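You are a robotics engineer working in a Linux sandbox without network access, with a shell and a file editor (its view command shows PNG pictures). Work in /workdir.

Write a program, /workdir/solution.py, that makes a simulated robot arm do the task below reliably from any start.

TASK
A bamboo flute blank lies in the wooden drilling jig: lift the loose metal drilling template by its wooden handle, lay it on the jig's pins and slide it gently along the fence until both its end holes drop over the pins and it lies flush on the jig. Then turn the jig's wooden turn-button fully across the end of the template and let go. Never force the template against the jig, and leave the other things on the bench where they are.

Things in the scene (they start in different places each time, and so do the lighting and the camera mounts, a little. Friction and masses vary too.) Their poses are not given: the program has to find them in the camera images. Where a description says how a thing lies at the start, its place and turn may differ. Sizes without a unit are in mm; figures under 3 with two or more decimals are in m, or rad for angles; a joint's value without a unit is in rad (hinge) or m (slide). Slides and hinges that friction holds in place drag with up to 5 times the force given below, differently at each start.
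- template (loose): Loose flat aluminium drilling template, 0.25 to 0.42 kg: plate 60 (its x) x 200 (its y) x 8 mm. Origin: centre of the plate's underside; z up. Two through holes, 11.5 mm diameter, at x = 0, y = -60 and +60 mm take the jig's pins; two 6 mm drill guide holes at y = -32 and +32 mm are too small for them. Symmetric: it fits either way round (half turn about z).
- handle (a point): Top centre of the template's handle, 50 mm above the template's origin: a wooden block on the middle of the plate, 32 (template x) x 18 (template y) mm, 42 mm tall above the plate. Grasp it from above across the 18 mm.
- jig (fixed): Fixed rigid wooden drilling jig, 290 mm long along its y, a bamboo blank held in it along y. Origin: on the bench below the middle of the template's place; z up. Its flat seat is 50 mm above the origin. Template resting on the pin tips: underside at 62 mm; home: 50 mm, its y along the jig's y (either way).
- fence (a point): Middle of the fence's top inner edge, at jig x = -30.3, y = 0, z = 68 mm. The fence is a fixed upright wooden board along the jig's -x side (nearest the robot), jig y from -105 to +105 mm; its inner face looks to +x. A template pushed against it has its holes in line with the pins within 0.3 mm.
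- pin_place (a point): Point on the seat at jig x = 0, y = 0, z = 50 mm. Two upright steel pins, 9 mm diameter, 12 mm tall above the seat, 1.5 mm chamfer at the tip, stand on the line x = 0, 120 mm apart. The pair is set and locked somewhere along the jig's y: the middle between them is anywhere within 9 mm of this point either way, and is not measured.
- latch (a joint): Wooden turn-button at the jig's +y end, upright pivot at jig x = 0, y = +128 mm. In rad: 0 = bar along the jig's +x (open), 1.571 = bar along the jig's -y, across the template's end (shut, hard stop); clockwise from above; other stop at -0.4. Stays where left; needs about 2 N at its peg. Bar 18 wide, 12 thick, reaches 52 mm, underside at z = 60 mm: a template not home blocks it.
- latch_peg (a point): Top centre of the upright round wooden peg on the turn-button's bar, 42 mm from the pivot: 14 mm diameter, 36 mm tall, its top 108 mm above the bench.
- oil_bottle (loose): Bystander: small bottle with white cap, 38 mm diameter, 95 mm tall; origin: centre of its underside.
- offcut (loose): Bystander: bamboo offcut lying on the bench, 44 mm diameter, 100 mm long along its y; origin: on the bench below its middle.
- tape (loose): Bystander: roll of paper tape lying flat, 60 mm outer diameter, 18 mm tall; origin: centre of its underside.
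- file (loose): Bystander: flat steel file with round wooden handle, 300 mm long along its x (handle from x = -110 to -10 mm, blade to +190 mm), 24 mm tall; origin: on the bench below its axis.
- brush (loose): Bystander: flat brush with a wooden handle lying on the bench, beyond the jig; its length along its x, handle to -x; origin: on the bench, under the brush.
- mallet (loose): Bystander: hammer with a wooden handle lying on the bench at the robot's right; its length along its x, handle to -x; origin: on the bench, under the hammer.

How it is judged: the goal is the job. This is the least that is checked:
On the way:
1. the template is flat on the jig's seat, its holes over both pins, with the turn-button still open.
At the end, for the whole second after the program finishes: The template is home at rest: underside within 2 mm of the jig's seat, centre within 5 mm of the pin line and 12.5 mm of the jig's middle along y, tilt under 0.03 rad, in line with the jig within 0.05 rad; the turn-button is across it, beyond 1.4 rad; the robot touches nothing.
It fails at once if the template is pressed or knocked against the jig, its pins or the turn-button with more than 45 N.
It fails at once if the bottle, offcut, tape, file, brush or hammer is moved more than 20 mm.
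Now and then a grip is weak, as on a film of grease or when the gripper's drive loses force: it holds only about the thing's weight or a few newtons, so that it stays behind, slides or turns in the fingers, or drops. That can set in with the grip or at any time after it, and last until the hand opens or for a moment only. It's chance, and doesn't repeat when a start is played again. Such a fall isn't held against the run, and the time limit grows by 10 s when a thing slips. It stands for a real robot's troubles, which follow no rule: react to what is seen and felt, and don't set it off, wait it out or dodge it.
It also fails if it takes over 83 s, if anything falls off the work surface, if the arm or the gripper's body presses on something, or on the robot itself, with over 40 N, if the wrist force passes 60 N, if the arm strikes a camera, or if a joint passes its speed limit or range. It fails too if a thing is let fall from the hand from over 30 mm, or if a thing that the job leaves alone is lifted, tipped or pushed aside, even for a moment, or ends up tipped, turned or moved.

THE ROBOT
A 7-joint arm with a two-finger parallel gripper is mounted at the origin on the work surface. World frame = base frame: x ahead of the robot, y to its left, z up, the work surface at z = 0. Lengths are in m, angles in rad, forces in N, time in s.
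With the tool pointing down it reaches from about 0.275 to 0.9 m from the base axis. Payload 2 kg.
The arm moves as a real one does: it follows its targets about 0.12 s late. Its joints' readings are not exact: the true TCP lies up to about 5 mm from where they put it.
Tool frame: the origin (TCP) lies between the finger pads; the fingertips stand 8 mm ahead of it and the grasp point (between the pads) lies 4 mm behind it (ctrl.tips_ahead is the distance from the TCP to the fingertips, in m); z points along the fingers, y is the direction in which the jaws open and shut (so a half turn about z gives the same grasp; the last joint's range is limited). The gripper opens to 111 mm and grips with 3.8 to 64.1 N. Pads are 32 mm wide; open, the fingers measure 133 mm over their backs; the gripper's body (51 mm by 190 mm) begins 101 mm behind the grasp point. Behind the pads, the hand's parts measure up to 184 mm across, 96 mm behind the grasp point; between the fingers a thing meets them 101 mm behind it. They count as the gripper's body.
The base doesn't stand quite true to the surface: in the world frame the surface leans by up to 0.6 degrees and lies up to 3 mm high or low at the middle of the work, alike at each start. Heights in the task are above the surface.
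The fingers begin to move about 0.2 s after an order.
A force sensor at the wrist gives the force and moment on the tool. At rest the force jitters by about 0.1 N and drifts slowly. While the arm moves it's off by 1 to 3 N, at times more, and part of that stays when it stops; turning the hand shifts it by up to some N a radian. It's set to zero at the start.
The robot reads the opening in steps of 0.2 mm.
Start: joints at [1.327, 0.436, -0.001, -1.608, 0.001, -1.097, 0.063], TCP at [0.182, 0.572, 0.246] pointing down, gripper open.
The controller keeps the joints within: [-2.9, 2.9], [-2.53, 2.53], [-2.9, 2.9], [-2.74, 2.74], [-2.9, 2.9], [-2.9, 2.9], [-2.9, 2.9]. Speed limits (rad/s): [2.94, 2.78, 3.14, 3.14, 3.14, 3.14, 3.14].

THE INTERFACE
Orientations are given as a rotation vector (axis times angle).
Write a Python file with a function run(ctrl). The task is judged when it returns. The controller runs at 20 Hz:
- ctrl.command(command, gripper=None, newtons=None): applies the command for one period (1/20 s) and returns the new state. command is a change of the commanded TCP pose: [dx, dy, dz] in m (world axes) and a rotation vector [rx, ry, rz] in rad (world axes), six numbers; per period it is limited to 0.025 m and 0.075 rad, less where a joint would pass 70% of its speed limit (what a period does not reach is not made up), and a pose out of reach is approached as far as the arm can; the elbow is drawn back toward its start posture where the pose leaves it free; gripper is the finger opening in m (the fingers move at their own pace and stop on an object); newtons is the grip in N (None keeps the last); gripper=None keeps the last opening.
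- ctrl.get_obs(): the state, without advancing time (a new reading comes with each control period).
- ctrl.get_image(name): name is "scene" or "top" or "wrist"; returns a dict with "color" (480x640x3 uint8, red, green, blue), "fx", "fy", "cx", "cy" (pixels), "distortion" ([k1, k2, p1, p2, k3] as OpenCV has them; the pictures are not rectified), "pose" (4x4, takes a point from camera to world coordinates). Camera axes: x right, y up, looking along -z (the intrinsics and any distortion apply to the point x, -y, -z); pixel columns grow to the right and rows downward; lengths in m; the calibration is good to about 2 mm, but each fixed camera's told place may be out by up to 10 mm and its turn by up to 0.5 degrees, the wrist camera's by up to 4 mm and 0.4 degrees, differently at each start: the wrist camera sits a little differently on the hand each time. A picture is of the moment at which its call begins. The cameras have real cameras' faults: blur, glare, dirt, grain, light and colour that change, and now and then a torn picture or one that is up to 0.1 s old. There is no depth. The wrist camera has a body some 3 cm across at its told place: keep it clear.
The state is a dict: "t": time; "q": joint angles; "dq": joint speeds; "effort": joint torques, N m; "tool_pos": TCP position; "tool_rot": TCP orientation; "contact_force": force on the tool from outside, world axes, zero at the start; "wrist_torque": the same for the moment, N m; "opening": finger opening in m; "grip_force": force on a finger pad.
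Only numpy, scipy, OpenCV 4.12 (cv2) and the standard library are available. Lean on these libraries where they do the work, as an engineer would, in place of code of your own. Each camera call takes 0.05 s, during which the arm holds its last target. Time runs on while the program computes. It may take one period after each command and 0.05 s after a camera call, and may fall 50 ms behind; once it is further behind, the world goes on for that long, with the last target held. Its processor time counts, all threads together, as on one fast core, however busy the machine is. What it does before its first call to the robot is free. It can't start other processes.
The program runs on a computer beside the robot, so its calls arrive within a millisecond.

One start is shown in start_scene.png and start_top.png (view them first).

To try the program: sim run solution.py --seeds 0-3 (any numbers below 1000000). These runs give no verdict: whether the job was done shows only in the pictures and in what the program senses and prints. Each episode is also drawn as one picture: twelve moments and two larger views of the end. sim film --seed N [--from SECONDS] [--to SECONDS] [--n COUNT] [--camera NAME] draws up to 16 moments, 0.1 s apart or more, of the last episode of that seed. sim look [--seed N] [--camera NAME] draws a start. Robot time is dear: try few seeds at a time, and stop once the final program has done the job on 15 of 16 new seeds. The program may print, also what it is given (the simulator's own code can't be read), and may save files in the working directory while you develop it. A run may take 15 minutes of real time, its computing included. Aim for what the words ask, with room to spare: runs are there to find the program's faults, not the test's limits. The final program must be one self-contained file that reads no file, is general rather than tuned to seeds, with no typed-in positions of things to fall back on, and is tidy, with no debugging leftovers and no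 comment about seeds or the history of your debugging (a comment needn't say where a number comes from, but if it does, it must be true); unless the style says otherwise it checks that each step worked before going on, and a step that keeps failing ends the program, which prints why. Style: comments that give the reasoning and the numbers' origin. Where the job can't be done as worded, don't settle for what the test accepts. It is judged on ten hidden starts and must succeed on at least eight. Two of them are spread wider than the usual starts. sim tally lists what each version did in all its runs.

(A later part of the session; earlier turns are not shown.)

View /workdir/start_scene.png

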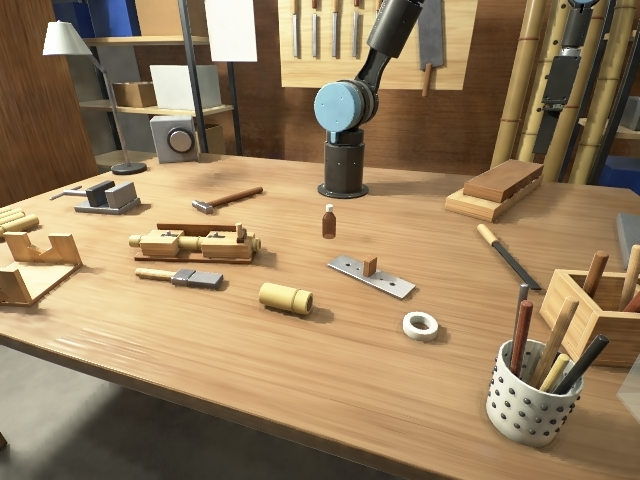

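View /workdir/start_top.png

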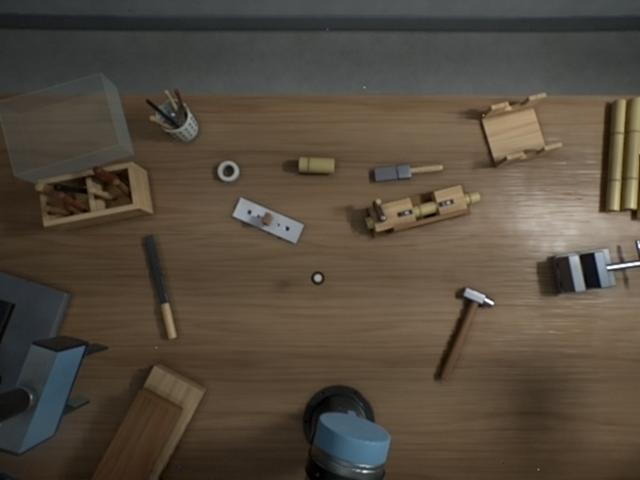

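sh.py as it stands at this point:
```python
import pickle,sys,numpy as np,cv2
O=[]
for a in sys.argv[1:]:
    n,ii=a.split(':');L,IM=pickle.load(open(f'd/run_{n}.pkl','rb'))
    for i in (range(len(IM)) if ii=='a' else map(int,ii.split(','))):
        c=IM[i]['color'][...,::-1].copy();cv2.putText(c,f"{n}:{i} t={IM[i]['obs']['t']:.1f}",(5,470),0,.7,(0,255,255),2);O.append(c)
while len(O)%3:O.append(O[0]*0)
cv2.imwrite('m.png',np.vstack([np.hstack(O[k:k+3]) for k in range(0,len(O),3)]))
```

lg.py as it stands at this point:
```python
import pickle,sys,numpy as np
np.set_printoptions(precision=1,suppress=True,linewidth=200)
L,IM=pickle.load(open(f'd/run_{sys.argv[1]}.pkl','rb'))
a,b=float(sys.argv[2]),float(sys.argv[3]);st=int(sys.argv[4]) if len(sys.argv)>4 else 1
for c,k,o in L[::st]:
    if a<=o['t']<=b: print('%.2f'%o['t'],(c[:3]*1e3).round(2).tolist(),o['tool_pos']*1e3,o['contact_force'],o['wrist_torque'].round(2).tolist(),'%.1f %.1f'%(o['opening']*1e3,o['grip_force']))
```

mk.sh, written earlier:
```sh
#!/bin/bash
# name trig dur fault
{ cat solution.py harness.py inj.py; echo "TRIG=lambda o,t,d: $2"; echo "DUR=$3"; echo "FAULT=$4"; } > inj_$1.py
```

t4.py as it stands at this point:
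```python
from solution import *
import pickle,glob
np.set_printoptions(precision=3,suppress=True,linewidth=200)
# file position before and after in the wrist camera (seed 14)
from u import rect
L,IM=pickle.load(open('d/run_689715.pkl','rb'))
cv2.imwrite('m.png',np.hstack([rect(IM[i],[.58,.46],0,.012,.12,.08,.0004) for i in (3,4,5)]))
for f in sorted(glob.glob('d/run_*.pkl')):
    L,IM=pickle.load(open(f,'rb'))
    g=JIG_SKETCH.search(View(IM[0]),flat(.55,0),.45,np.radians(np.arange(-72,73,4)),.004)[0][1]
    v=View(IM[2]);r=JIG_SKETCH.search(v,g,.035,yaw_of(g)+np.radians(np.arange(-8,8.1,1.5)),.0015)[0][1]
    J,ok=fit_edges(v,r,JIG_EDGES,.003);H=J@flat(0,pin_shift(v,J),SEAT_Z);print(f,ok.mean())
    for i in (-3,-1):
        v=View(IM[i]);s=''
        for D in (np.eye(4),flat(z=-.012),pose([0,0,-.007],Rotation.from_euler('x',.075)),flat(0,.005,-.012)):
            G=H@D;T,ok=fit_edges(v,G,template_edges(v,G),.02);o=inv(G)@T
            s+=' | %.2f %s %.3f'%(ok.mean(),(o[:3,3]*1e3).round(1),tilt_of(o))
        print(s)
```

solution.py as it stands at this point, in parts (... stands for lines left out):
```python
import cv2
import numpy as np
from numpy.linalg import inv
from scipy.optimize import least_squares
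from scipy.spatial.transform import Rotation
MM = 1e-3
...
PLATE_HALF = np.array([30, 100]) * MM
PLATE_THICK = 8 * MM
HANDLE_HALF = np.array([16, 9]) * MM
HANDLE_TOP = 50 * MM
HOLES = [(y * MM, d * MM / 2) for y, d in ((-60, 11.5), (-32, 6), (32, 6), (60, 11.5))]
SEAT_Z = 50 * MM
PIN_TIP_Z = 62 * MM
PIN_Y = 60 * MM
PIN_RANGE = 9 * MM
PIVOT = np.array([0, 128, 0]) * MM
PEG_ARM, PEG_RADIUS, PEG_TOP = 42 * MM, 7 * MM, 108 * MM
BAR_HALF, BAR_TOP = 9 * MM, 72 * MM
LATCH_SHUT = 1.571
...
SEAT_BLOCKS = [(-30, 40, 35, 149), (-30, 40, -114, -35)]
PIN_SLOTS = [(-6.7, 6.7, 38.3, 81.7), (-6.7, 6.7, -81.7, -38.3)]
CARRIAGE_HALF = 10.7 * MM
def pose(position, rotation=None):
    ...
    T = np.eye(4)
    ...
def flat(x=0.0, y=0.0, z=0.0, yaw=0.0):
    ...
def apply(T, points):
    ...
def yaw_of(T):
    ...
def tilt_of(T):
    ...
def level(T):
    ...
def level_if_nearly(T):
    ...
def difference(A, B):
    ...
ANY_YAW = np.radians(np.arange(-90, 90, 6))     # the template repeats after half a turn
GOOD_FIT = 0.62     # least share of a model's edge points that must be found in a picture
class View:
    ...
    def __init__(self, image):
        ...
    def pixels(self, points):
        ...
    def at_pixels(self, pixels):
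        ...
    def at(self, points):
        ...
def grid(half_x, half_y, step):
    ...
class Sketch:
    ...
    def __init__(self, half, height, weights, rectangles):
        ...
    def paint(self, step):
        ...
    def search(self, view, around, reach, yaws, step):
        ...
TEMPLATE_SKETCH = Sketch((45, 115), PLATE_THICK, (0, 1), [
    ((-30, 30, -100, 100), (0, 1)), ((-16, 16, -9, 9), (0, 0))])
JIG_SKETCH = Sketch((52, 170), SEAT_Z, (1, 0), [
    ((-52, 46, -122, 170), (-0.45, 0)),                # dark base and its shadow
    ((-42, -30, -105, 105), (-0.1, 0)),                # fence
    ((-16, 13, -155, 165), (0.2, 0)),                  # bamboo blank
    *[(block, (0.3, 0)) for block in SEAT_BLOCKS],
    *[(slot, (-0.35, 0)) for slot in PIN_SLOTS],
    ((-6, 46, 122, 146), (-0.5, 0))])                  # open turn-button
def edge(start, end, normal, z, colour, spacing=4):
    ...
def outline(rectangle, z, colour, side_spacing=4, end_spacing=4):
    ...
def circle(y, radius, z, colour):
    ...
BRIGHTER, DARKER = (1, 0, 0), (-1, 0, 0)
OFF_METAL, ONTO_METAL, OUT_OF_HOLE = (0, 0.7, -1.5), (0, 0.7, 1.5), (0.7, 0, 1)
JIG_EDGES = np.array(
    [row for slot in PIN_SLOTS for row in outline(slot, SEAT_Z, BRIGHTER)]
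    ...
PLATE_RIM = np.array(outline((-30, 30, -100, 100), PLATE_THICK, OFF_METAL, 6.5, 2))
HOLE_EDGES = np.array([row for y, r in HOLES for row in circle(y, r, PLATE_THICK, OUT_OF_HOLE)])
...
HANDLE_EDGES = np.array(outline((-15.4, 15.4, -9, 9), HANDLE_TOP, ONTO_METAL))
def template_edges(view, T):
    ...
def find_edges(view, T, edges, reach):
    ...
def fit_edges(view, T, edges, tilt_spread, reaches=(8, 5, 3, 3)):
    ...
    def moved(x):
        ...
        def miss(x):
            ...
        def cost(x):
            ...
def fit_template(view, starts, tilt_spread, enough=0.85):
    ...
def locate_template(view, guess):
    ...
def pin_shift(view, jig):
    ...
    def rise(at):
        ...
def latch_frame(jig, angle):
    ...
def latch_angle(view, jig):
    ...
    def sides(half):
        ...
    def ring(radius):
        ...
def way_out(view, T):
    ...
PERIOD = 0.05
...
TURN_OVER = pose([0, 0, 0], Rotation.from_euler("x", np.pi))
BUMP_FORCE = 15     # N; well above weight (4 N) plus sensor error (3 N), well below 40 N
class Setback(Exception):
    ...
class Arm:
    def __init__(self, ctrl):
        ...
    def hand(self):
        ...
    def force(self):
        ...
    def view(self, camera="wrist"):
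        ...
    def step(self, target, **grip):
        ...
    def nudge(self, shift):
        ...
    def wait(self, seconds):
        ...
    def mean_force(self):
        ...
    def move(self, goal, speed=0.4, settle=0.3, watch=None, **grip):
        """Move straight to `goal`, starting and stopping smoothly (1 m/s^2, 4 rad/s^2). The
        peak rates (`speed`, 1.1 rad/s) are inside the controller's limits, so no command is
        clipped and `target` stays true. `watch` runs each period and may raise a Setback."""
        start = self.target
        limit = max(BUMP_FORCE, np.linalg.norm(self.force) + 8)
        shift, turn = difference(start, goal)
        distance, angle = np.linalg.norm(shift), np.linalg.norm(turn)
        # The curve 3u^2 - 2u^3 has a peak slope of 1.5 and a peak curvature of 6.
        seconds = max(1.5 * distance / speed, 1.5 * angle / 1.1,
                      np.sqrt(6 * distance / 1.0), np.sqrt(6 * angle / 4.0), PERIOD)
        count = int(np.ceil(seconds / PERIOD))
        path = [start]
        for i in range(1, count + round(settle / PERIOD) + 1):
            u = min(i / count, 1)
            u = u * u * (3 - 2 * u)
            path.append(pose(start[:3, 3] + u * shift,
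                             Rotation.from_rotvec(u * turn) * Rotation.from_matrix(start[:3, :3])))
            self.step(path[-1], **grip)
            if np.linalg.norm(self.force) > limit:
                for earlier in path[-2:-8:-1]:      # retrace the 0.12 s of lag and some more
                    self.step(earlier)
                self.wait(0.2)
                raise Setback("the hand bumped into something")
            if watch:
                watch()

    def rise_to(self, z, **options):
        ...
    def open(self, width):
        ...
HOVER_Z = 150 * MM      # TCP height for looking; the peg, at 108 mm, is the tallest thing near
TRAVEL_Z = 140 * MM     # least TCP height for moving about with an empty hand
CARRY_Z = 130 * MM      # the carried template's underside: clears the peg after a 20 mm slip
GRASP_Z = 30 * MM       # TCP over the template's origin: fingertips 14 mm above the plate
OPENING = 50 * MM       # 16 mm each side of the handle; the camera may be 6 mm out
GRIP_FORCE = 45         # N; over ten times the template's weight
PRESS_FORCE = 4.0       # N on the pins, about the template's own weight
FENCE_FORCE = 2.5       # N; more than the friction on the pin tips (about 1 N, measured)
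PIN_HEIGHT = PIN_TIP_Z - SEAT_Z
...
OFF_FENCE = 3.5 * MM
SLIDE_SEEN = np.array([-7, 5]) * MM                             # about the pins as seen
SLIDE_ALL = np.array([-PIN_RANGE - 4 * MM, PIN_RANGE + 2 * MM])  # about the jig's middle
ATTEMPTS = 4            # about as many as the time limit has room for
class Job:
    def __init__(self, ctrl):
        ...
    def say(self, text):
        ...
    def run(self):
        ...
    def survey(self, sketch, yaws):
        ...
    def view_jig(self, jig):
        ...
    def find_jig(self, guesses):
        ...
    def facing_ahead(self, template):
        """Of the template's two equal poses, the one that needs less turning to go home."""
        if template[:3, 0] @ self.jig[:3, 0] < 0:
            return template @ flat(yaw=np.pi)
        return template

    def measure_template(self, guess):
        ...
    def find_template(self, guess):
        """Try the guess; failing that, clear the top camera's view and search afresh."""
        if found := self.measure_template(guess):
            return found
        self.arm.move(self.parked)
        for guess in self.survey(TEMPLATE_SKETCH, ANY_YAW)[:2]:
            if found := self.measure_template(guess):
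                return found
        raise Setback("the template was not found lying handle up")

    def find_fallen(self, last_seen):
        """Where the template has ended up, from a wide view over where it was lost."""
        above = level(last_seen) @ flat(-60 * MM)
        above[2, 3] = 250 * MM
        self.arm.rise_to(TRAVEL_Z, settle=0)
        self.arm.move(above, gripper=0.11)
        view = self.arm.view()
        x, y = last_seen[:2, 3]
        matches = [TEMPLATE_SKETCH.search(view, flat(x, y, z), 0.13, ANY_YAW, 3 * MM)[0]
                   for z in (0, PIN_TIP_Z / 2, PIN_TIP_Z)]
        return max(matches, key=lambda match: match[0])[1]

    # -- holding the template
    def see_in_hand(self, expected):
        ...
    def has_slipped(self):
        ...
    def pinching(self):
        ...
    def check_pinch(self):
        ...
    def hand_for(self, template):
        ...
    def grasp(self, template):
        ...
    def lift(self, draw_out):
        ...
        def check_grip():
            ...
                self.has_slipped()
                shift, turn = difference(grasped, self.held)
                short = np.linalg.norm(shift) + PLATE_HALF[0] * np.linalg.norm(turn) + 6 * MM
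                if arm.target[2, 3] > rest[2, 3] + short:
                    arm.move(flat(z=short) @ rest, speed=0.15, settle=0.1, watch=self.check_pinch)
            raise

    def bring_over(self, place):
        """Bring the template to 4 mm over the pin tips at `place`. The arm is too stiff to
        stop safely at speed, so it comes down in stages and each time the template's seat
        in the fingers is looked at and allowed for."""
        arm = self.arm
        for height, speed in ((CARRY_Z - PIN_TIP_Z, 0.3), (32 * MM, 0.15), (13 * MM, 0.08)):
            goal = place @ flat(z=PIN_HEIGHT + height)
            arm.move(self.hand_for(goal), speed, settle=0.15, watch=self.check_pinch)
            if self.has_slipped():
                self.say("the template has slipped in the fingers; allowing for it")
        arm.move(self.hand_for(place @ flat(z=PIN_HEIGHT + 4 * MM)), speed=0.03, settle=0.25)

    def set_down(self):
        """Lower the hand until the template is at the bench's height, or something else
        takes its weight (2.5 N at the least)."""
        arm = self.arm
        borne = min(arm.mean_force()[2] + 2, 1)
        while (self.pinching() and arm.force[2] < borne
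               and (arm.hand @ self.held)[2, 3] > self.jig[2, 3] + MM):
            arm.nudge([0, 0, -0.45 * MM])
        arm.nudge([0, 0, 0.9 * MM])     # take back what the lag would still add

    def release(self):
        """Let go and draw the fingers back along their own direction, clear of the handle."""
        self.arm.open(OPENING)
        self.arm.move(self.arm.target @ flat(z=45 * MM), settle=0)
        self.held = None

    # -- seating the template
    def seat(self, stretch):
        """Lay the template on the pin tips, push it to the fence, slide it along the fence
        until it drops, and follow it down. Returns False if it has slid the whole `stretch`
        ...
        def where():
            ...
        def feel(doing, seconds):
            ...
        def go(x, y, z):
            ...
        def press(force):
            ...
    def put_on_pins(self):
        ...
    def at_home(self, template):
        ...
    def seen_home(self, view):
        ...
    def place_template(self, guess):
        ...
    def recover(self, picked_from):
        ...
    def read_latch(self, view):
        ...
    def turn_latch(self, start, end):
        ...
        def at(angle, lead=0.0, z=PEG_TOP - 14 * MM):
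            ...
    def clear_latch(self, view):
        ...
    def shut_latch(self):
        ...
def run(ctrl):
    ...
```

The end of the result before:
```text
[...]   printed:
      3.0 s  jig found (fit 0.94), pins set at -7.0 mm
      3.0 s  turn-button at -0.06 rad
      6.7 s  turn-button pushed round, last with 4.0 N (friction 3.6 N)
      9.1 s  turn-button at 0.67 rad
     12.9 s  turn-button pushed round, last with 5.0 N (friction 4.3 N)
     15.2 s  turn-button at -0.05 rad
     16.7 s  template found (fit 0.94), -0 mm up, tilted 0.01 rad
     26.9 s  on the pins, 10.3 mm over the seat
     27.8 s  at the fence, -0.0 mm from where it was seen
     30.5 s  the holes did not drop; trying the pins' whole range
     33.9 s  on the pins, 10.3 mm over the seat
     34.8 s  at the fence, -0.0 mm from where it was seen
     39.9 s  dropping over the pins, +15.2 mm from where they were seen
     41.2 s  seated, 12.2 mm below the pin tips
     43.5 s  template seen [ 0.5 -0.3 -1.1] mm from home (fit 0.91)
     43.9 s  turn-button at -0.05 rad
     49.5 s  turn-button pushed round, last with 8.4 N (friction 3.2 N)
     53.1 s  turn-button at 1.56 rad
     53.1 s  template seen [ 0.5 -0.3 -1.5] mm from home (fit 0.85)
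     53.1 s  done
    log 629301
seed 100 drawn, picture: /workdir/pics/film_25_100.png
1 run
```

```bash
cd /workdir; python3 sh.py 335918:7,8,9,10,11,12 697904:9,10,11,12,13,14; python3 lg.py 697904 13.5 24.5 5; python3 lg.py 918855 19.5 21.5 2
```

View /workdir/m.png

```text
13.56 [-0.0, 0.0, -0.26] [ 667.9 -199.   106. ] [-0.   0.6 -2.7] [-0.02, -0.0, -0.01] 17.9 45.0
13.81 [-0.01, 0.01, -1.35] [ 668.5 -198.9  105. ] [ 0.2  1.4 -2.4] [-0.0, 0.0, -0.02] 17.9 45.0
14.06 [0.0, 0.0, 0.0] [ 668.3 -199.    99.2] [-0.2  1.2 -0.4] [-0.01, 0.02, -0.02] 19.9 0.0
14.31 [0.0, 0.0, 0.0] [ 668.7 -199.1   98.1] [0.1 1.3 3.9] [0.01, -0.14, -0.02] 17.7 45.0
14.56 [0.0, 0.0, -0.2] [ 668.8 -199.1   98. ] [0.5 1.3 4.8] [-0.05, -0.3, -0.02] 17.7 45.0
14.81 [0.0, 0.0, 0.0] [ 668.7 -199.1   98. ] [0.3 1.7 6.4] [0.03, -0.23, -0.01] 17.7 45.0
15.16 [-0.25, -0.04, -0.02] [ 668.7 -199.1   98. ] [0.9 1.9 8.2] [0.12, -0.37, -0.02] 17.7 45.0
15.41 [-0.25, -0.04, -0.09] [ 668.5 -199.1   97.9] [3.1 2.1 6.4] [0.16, -0.85, -0.02] 17.7 45.0
15.66 [-0.25, -0.04, -0.04] [ 668.4 -199.2   97.9] [4.4 2.3 7.3] [0.27, -1.21, -0.03] 17.7 45.0
15.91 [-0.25, -0.04, -0.05] [ 668.2 -199.2   97.9] [6.2 2.5 7.1] [0.35, -1.6, -0.04] 17.7 45.0
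16.16 [-0.25, -0.04, -0.0] [ 667.4 -199.5   98.1] [ 4.7  3.  12.2] [0.58, -1.28, 0.04] 17.7 45.0
16.41 [-0.25, -0.04, 0.01] [ 666.6 -199.6   98.3] [6.5 2.5 9.7] [0.47, -1.79, -0.01] 17.7 45.0
16.66 [-0.25, -0.04, 0.02] [ 665.8 -199.8   98.6] [7.2 2.5 9.9] [0.49, -1.94, -0.03] 17.7 45.0
16.91 [-0.25, -0.04, 0.01] [ 665.2 -200.    98.8] [8.  2.6 9.7] [0.5, -2.23, -0.03] 17.7 45.0
17.16 [-0.25, -0.04, 0.04] [ 663.7 -200.4   99.2] [ 7.3  3.1 12. ] [0.52, -2.02, -0.01] 17.7 45.0
17.41 [-0.25, -0.04, 0.04] [ 662.8 -200.6   99.5] [ 7.9  2.7 11.9] [0.51, -2.11, -0.04] 17.7 45.0
17.66 [-0.25, -0.04, 0.05] [ 661.7 -200.8   99.8] [ 7.7  2.6 12.3] [0.51, -2.18, -0.05] 17.7 45.0
17.91 [0.28, 0.3, 0.05] [ 660.7 -201.1  100.2] [ 7.2  2.1 11.9] [0.45, -2.14, -0.04] 17.7 45.0
18.16 [0.2, 0.28, 0.05] [ 660.7 -201.   100.2] [ 6.9  0.9 11.5] [0.16, -1.91, -0.02] 17.7 45.0
18.41 [0.15, 0.28, 0.01] [ 660.6 -200.7  100.4] [ 5.8 -0.5  9.5] [-0.23, -1.57, -0.06] 17.7 45.0
18.66 [0.07, 0.26, 0.02] [ 660.5 -199.9  100.4] [ 4.7 -1.4 10.2] [-0.36, -1.28, -0.08] 17.7 45.0
18.91 [0.02, 0.26, 0.01] [ 660.7 -198.5  100.3] [ 3.7 -1.1  8.6] [-0.35, -1.09, -0.07] 17.7 45.0
19.16 [-0.0, 0.25, 0.0] [ 660.8 -197.2  100.2] [ 3.8 -1.3  9.2] [-0.37, -1.14, -0.07] 17.7 45.0
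19.41 [0.05, 0.26, 0.01] [ 660.9 -196.    99.9] [ 4.3 -0.8 10.3] [-0.37, -1.24, -0.06] 17.7 45.0
19.66 [-0.04, -0.01, -0.25] [ 658.2 -192.3   98.3] [-0.3  2.6 -1.7] [0.25, -0.22, 0.02] 17.7 45.0
19.91 [-0.12, -0.02, -0.25] [ 657.6 -191.9   97.9] [-0.3  0.7  4.5] [-0.12, -0.29, 0.0] 17.7 45.0
20.16 [-0.32, 0.2, 0.08] [ 657.1 -191.9   97.5] [-2.5  0.7 16.1] [-0.05, -0.07, -0.01] 17.7 45.0
20.41 [-0.14, 0.23, 0.01] [ 656.9 -191.6   97.5] [ 1.5 -1.5  8.9] [-0.45, -0.85, -0.03] 17.7 45.0
20.66 [-0.08, 0.22, -0.02] [ 656.7 -190.6   97.4] [ 2.4 -2.6  7.9] [-0.72, -1.06, -0.06] 17.7 45.0
20.91 [-0.02, 0.08, -0.04] [ 656.7 -190.3   97.4] [ 3.3 -3.8  7.4] [-0.92, -1.22, -0.05] 17.7 45.0
21.16 [-0.04, 0.07, -0.02] [ 656.6 -190.3   97.4] [ 3.2 -4.2  8. ] [-1.0, -1.24, -0.05] 17.7 45.0
21.41 [-0.01, 0.02, -0.03] [ 656.6 -190.2   97.4] [ 3.5 -4.7  8.2] [-1.06, -1.28, -0.05] 17.7 45.0
21.66 [-0.01, 0.03, -0.01] [ 656.6 -190.2   97.4] [ 3.1 -4.4  8.3] [-1.02, -1.3, -0.04] 17.7 45.0
21.91 [-0.0, 0.01, -0.01] [ 656.6 -190.2   97.3] [ 3.5 -4.7  8.6] [-1.05, -1.33, -0.04] 17.7 45.0
22.16 [-0.0, 0.03, -0.01] [ 656.6 -190.2   97.4] [ 3.8 -4.7  8.5] [-1.03, -1.34, -0.04] 17.7 45.0
22.41 [-0.0, 0.01, -0.01] [ 656.6 -190.2   97.3] [ 3.5 -4.5  8.6] [-1.0, -1.35, -0.03] 17.7 45.0
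22.66 [0.0, 0.0, -0.0] [ 656.6 -190.2   97.4] [ 3.7 -4.7  8.7] [-1.03, -1.35, -0.03] 17.7 45.0
22.91 [0.02, 0.02, -0.0] [ 656.6 -190.2   97.3] [ 3.5 -4.6  8.9] [-1.02, -1.35, -0.02] 17.7 45.0
23.16 [-0.01, 0.02, -0.01] [ 656.6 -190.2   97.4] [ 3.7 -4.7  8.6] [-1.02, -1.35, -0.02] 17.7 45.0
23.41 [0.0, 0.02, 0.0] [ 656.6 -190.2   97.3] [ 3.4 -4.8  9.2] [-1.01, -1.35, -0.02] 17.7 45.0
23.66 [0.0, 0.0, 0.0] [ 656.5 -190.2   97.3] [ 3.6 -5.   9.2] [-1.03, -1.35, -0.01] 17.7 45.0
23.91 [0.0, 0.0, 0.0] [ 656.5 -190.2   97.3] [ 3.6 -4.8  9.3] [-1.01, -1.37, -0.01] 17.7 45.0
24.16 [0.0, 0.0, 0.0] [ 656.6 -190.2   97.5] [ 5.6 -4.9  2.2] [-1.05, -1.72, -0.02] 17.7 45.0
24.41 [0.0, 0.0, 0.0] [ 652.1 -187.1   95.8] [-0.4  0.6 -0.4] [0.01, 0.01, -0.01] 45.0 0.0
19.55 [-0.33, 0.05, -1.61] [ 734.6 -109.7   42.1] [-0.1 -0.3 -0.4] [-0.06, -0.22, 0.0] 49.9 0.0
19.65 [-0.07, 0.01, -0.35] [ 733.9 -109.6   38.3] [-0.6 -0.  -0.4] [-0.05, -0.21, 0.0] 49.9 0.0
19.75 [0.0, 0.0, 0.0] [ 733.5 -109.8   36.7] [-0.2 -0.3 -0.2] [-0.05, -0.22, -0.0] 49.9 0.0
19.85 [0.0, 0.0, 0.0] [ 733.6 -110.2   36.6] [-0.1 -0.3 -0.1] [-0.05, -0.22, 0.0] 49.9 0.0
19.95 [0.0, 0.0, 0.0] [ 733.6 -110.6   36.6] [-0.3 -0.3  0.1] [-0.06, -0.22, 0.0] 49.9 0.0
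20.05 [0.0, 0.0, 0.0] [ 733.5 -110.6   36.5] [ 0.  -0.4  0.1] [-0.05, -0.22, -0.0] 32.0 0.0
20.15 [0.0, 0.0, 0.0] [ 733.5 -110.3   36.4] [-0.4  0.1  1.4] [-0.27, -0.07, -0.04] 17.9 45.0
20.25 [0.0, 0.0, 0.0] [ 733.5 -110.3   36.4] [-0.8 -0.6  2.7] [-0.35, 0.11, -0.03] 17.9 45.0
20.40 [0.0, 0.0, 0.3] [ 733.5 -110.2   36.2] [-0.  -1.3  0.5] [-0.38, -0.2, 0.04] 17.9 8.7
20.50 [0.0, 0.0, 0.0] [ 733.5 -109.9   36.2] [-0.1 -0.9 -0.6] [-0.32, -0.26, 0.03] 17.9 8.3
20.60 [0.0, 0.0, 0.0] [ 733.5 -109.6   36.3] [-0.1 -1.  -0.3] [-0.3, -0.22, 0.02] 18.1 8.3
20.75 [0.0, 0.0, 0.0] [ 733.6 -109.5   36.6] [-0.3 -0.5 -0.4] [-0.23, -0.18, -0.01] 18.1 8.3
20.85 [0.0, 0.0, 0.0] [ 733.7 -109.5   36.7] [-0.3 -0.5 -0.5] [-0.2, -0.17, -0.02] 18.1 8.3
20.95 [0.0, 0.0, -0.45] [ 733.8 -109.5   36.8] [-0.2 -0.3 -0.2] [-0.16, -0.18, -0.02] 18.1 8.3
21.05 [0.0, 0.0, -0.45] [ 733.8 -109.5   36.8] [-0.2 -0.2  1. ] [-0.09, -0.16, -0.04] 18.1 8.3
21.15 [0.0, 0.0, -0.45] [ 734.  -109.5   36.5] [-0.4 -0.3  0.7] [-0.07, -0.13, -0.04] 18.1 8.3
21.25 [0.0, 0.0, -0.45] [ 734.3 -109.6   35.9] [-0.   0.1  1.1] [-0.04, -0.2, -0.05] 18.1 8.3
21.35 [0.0, 0.0, 0.0] [ 734.1 -109.6   34.6] [-0.   0.4  0.5] [-0.04, -0.21, -0.05] 17.9 8.3
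21.45 [0.0, 0.0, 0.0] [ 734.  -109.5   34.3] [-0.1  0.5  0.7] [-0.02, -0.2, -0.06] 18.1 8.3
Traceback (most recent call last):
  File "/workdir/sh.py", line 6, in <module>
    c=IM[i]['color'][...,::-1].copy();cv2.putText(c,f"{n}:{i} t={IM[i]['obs']['t']:.1f}",(5,470),0,.7,(0,255,255),2);O.append(c)
      ~~^^^
IndexError: list index out of range
```

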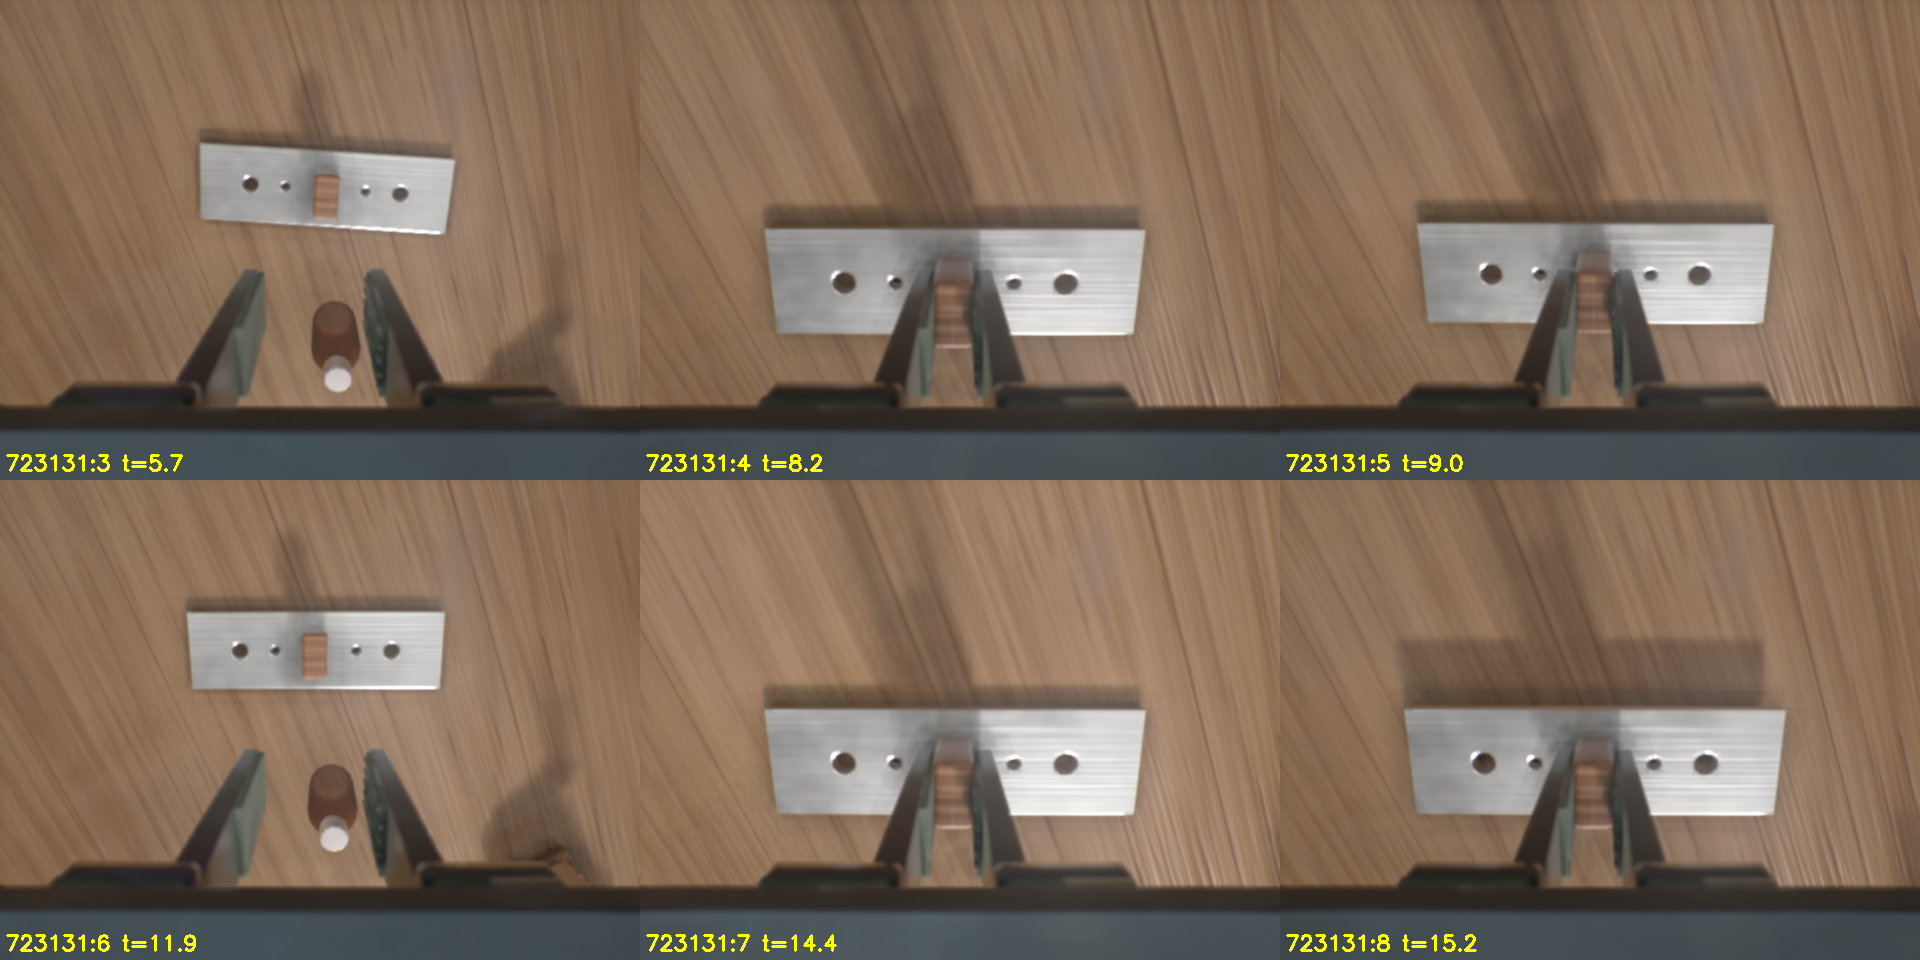

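```bash
cd /workdir; python3 sh.py 335918:7,8,9,10,11 697904:9,10,11,12
```

View /workdir/m.png

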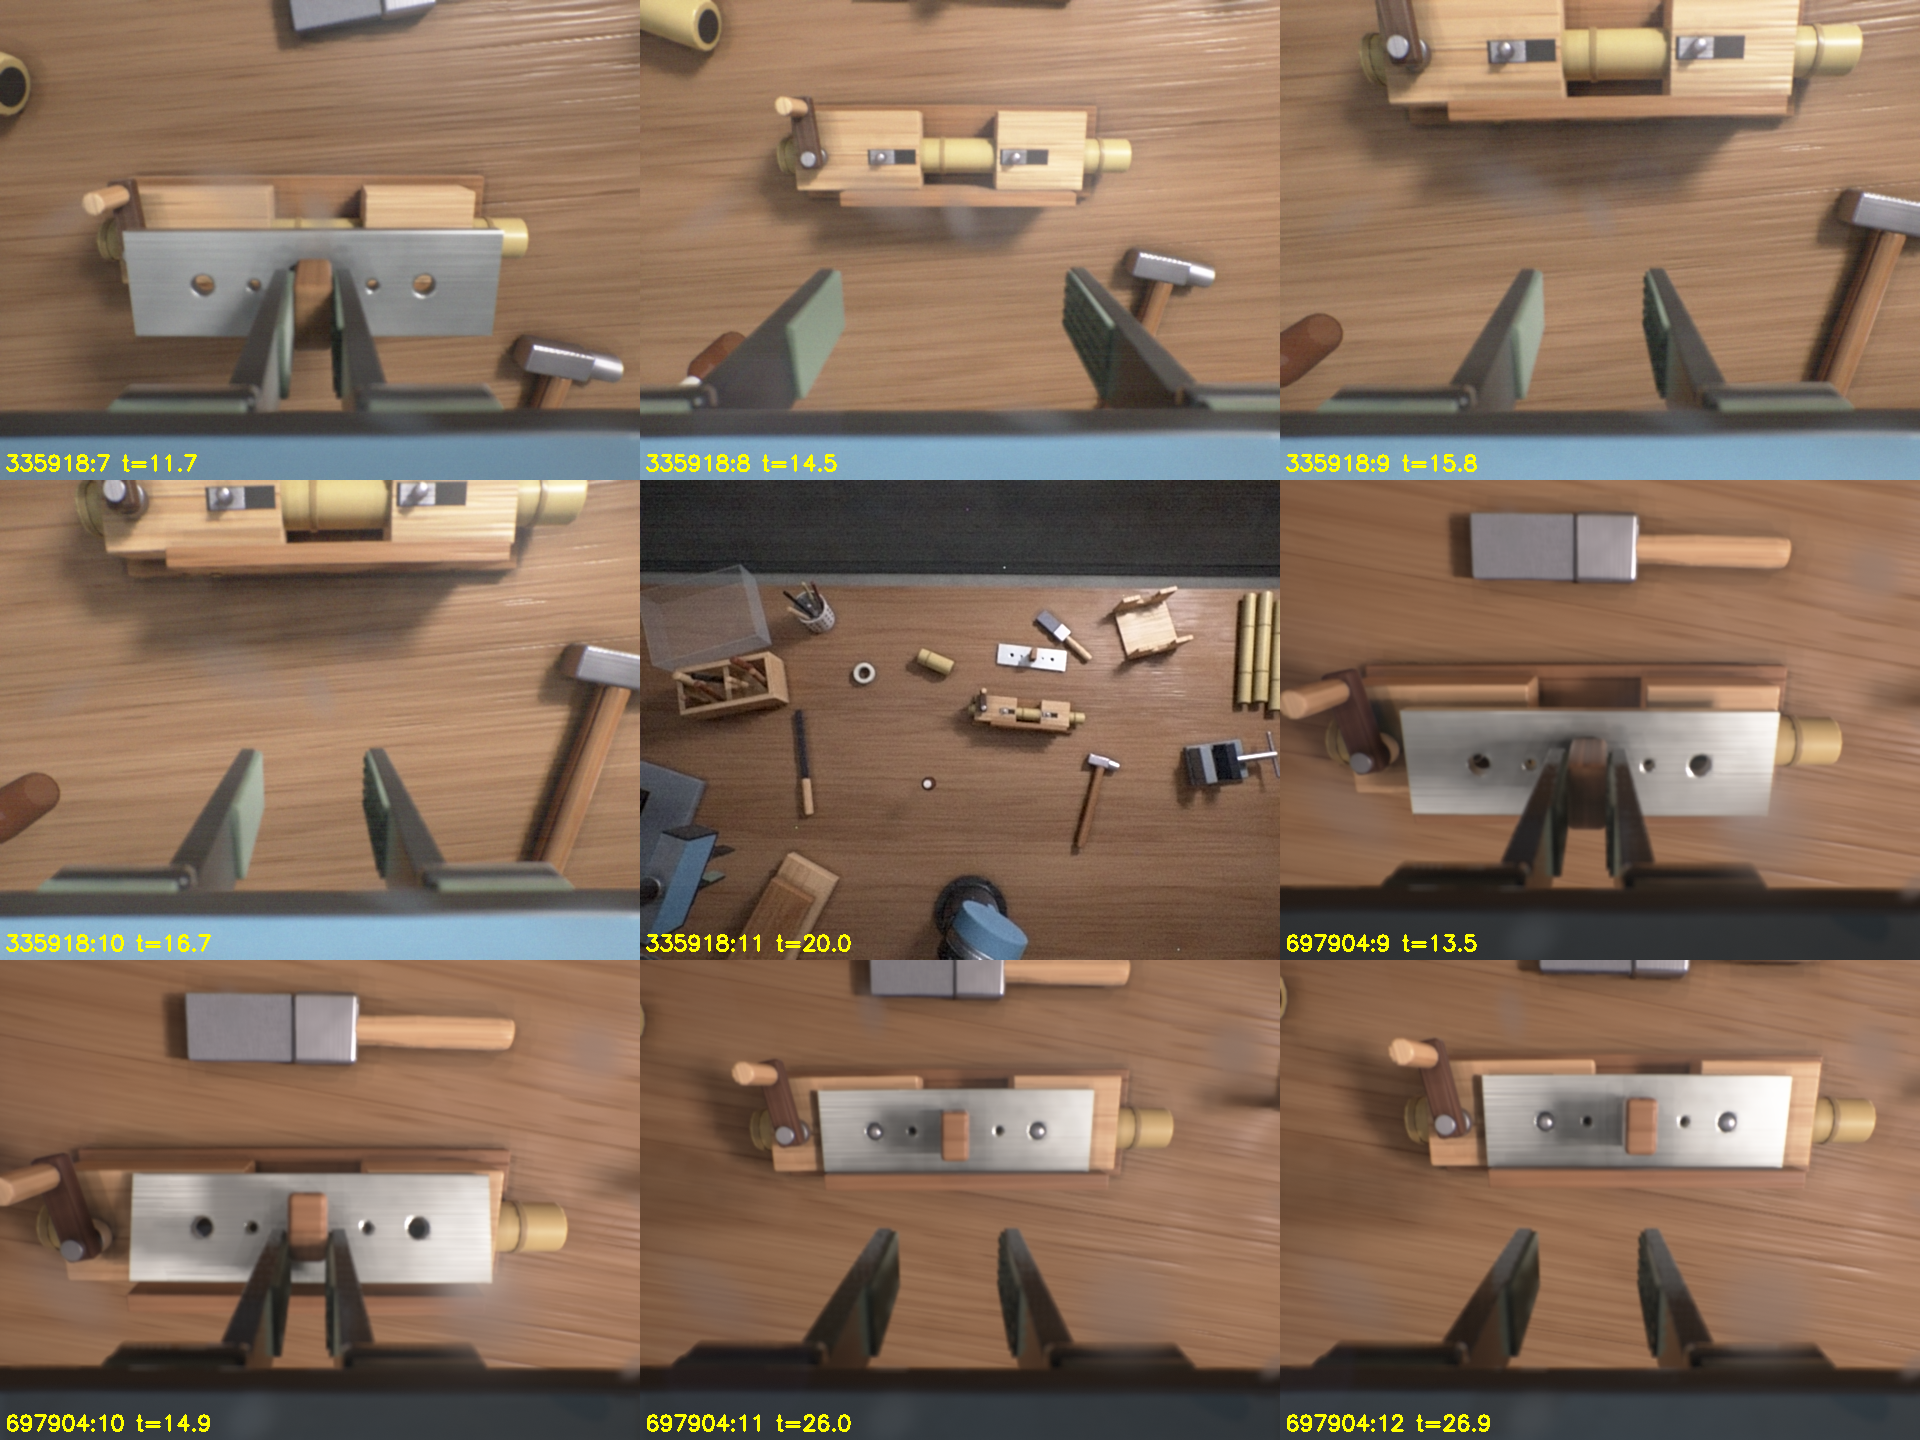

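```bash
cd /workdir; python3 - <<'E'
s=open('ctl.py').read()
a=s.index('    def bring_over');b=s.index('    def set_down')
s=s[:a]+'''    def bring_over(self, place):
        """Bring the template to hang 4 mm over the pin tips at `place`. The arm is too
        stiff to stop safely at speed, so it comes down in stages, and after each the
        template's seat in the fingers is looked at and allowed for."""
        arm = self.arm

        def stage(height, speed):
            goal = self.hand_for(place @ flat(z=PIN_HEIGHT + height))
            arm.move(goal, speed, settle=0.15, watch=self.check_pinch)
            slipped = self.has_slipped()
            if slipped:
                self.say("the template has slipped in the fingers; allowing for it")
            return slipped

        stage(CARRY_Z - PIN_TIP_Z, 0.3)
        stage(32 * MM, 0.15)
        for _ in range(3):
            stage(13 * MM, 0.08)
            if not stage(4 * MM, 0.03):
                return
            # It may be lying on the pins already, which would spoil the force's zero.
            arm.move(flat(z=15 * MM) @ arm.target, speed=0.05, settle=0.1, watch=self.check_pinch)
            if self.has_slipped():
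                break
        raise Setback("the template keeps slipping")

'''+s[b:]
s=s.replace("borne = min(arm.mean_force()[2] + 2, 1)","borne = min(arm.mean_force()[2] + 2, 2.5)   # a push of 2.5 N is contact in any case")
s=s.replace('''        """Try the guess; failing that, clear the top camera's view and search afresh."""
        if found := self.measure_template(guess):
''','''        """Try the guess, if any; failing that, clear the top camera's view and search afresh."""
        if guess is not None and (found := self.measure_template(guess)):
''')
s=s.replace('''        return max(matches, key=lambda match: match[0])[1]

    # -- holding''','''        score, template = max(matches, key=lambda match: match[0])
        return template if score > 0.55 else None   # a template in plain view scores about 0.9

    # -- holding''').replace('"""Where the template has ended up, from a wide view over where it was lost."""','"""Where the template has ended up, by a wide view over where it was lost, or None."""')
s=s.replace('''        """Of the template's two equal poses, the one that needs less turning to go home."""
        if template[:3, 0] @ self.jig[:3, 0] < 0:
''','''        """Of the template's two equal poses, the one nearer to the jig's heading and to
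        straight out from the base, which is the middle of the last joint's range."""
        outward = template[:2, 3] / np.linalg.norm(template[:2, 3])
        if template[:2, 0] @ (self.jig[:2, 0] + outward) < 0:
''')
s=s.replace('''            if watch:
                watch()
''','''            if watch:
                watch()
        # A settled hand is within 3 mm and 0.01 rad of its target. If it is well off, the
        # goal was out of reach and the controller has cut the commands short.
        shift, turn = difference(self.hand, goal)
        if settle >= 0.3 and (np.linalg.norm(shift) > 7 * MM or np.linalg.norm(turn) > 0.04):
            self.wait(0.4)
            self.target = self.hand
''').replace('''are inside the controller's limits, so no command is
        clipped and `target` stays true. `watch` runs each period and may raise a Setback."""''','''are inside the controller's limits, so that `target`
        keeps track of the commanded pose. `watch` runs each period and may raise a Setback."""''')
open('ctl.py','w').write(s)
s=open('vis.py').read()
s='''"""Lay the drilling template on the flute jig's pins and shut the turn-button.

1. The top camera finds the jig and the template roughly. The wrist camera then fits their
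   edges, and reads where the pins are set and how the turn-button stands.
2. The template is gripped by its handle and measured again in the hand. As one camera
   measures both it and the jig, the camera's mounting error cancels out.
3. By feel, it is laid on the pin tips, pushed to the fence and slid along the fence until
   it drops, then followed down to the seat and let go.
4. A finger pushes the turn-button's peg round to its stop.

Each step is checked by sight or by force. A template that slips or falls is looked for and
picked up again; a step that keeps failing ends the program, which prints why.
Poses are 4x4 matrices; lengths are in metres unless a comment says otherwise.
"""
'''+s
open('vis.py','w').write(s)
E
cat vis.py ctl.py > solution.py; python3 -m pyflakes solution.py 2>&1 | head; awk 'length>100' solution.py
./mk.sh f "d>.1 and o['tool_pos'][2]<.105" 3 "dict(gripper=.021)"
./mk.sh h "d>.1 and o['tool_pos'][2]<.125" 3 "dict(gripper=.021)"
sim run inj_f.py --seeds 8; sim run inj_h.py --seeds 16-17
python3 -c "
import pickle,glob,numpy as np
Q=np.vstack([[o['q'] for c,k,o in pickle.load(open(f,'rb'))[0]] for f in glob.glob('d/run_*.pkl')]);print(Q.min(0),Q.max(0))"
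```

```text
        return np.all(abs(offset[:3, 3]) < np.array([3.5, 3.5, 4.5]) * MM) and tilt_of(offset) < 0.055
seed 8: ran (57.45 s, 0.9 s of it while the program computed)
  peaks (forces smoothed over 0.04 s; joint_speed as a share of its limit): {'wrist_N': 15.9, 'joint_speed': 0.33}
  printed:
      3.8 s  jig found (fit 0.91), pins set at +6.5 mm
      3.8 s  turn-button at -0.17 rad
      5.6 s  template found (fit 0.96), 0 mm up, tilted 0.01 rad
    INJECT 13.7333 [ 0.66865394 -0.19911231  0.10471471]
     14.1 s  the template has slipped in the fingers; allowing for it
     14.7 s  the template keeps slipping; letting go and looking again
     27.4 s  template found (fit 0.94), 1 mm up, tilted 0.01 rad
     28.6 s  turn-button at -0.18 rad
     29.7 s  template found (fit 0.94), 1 mm up, tilted 0.01 rad
     38.7 s  on the pins, 11.8 mm over the seat
     39.6 s  at the fence, +0.6 mm from where it was seen
     42.3 s  dropping over the pins, +0.7 mm from where they were seen
     43.7 s  seated, 12.1 mm below the pin tips
     46.0 s  template seen [ 1.  -1.   1.1] mm from home (fit 0.95)
     46.4 s  turn-button at -0.17 rad
     52.3 s  turn-button pushed round, last with 14.1 N (friction 8.8 N)
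     56.1 s  turn-button at 1.55 rad
     56.1 s  template seen [ 1.2 -1.   1.1] mm from home (fit 0.93)
     56.1 s  done
    log 697904
seed 8 drawn, picture: /workdir/pics/film_26_8.png
1 run
seed 16: ran (45.18 s, 0.43 s of it while the program computed)
  peaks (forces smoothed over 0.04 s; joint_speed as a share of its limit): {'wrist_N': 15.18, 'joint_speed': 0.33}
  printed:
      3.0 s  jig found (fit 0.88), pins set at +2.5 mm
      3.0 s  turn-button at -0.31 rad
      4.7 s  template found (fit 0.99), 0 mm up, tilted 0.01 rad
    INJECT 11.6833 [ 0.48318874 -0.05101864  0.12418471]
     12.2 s  the handle is not between the fingers; letting go and looking again
     15.8 s  template found (fit 0.98), 2 mm up, tilted 0.00 rad
     17.0 s  turn-button at -0.32 rad
     18.2 s  template found (fit 1.00), 2 mm up, tilted 0.01 rad
     27.0 s  on the pins, 12.5 mm over the seat
     27.8 s  at the fence, +0.5 mm from where it was seen
     30.1 s  dropping over the pins, -0.8 mm from where they were seen
     31.4 s  seated, 12.1 mm below the pin tips
     33.8 s  template seen [ 1.2 -0.1  0.8] mm from home (fit 0.88)
     34.1 s  turn-button at -0.32 rad
     40.1 s  turn-button pushed round, last with 10.7 N (friction 4.8 N)
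     43.8 s  turn-button at 1.55 rad
     43.8 s  template seen [ 1.1 -0.1  0.9] mm from home (fit 0.84)
     43.8 s  done
    log 845863
seed 17: ran (35.79 s, 0.34 s of it while the program computed)
  peaks (forces smoothed over 0.04 s; joint_speed as a share of its limit): {'wrist_N': 11.01, 'joint_speed': 0.37}
  printed:
      3.5 s  jig found (fit 0.95), pins set at -5.2 mm
      3.5 s  turn-button at -0.19 rad
      5.5 s  template found (fit 1.00), 2 mm up, tilted 0.01 rad
    INJECT 13.2 [ 0.63423742 -0.16351933  0.12222866]
     13.5 s  the template has slipped in the fingers; allowing for it
     13.9 s  the template has slipped in the fingers; allowing for it
     17.6 s  on the pins, 12.5 mm over the seat
     18.6 s  at the fence, -0.5 mm from where it was seen
     20.9 s  dropping over the pins, +0.2 mm from where they were seen
     22.2 s  seated, 11.5 mm below the pin tips
     24.3 s  template seen [ 1.5 -0.8 -0.2] mm from home (fit 0.97)
     24.7 s  turn-button at -0.17 rad
     30.6 s  turn-button pushed round, last with 8.6 N (friction 2.9 N)
     34.4 s  turn-button at 1.54 rad
     34.4 s  template seen [ 1.6 -0.7 -0.4] mm from home (fit 0.94)
     34.4 s  done
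    log 267224
seed 16 drawn, picture: /workdir/pics/film_28_16.png
seed 17 drawn, picture: /workdir/pics/film_28_17.png
2 run
[-0.46164665  0.06639799 -0.51079093 -2.28656655 -0.14827998 -1.43053534
 -0.98890018] [ 1.32741945  0.98449285  0.37464495 -1.03059105  0.32459636 -0.27478792
  1.9580291 ]
```

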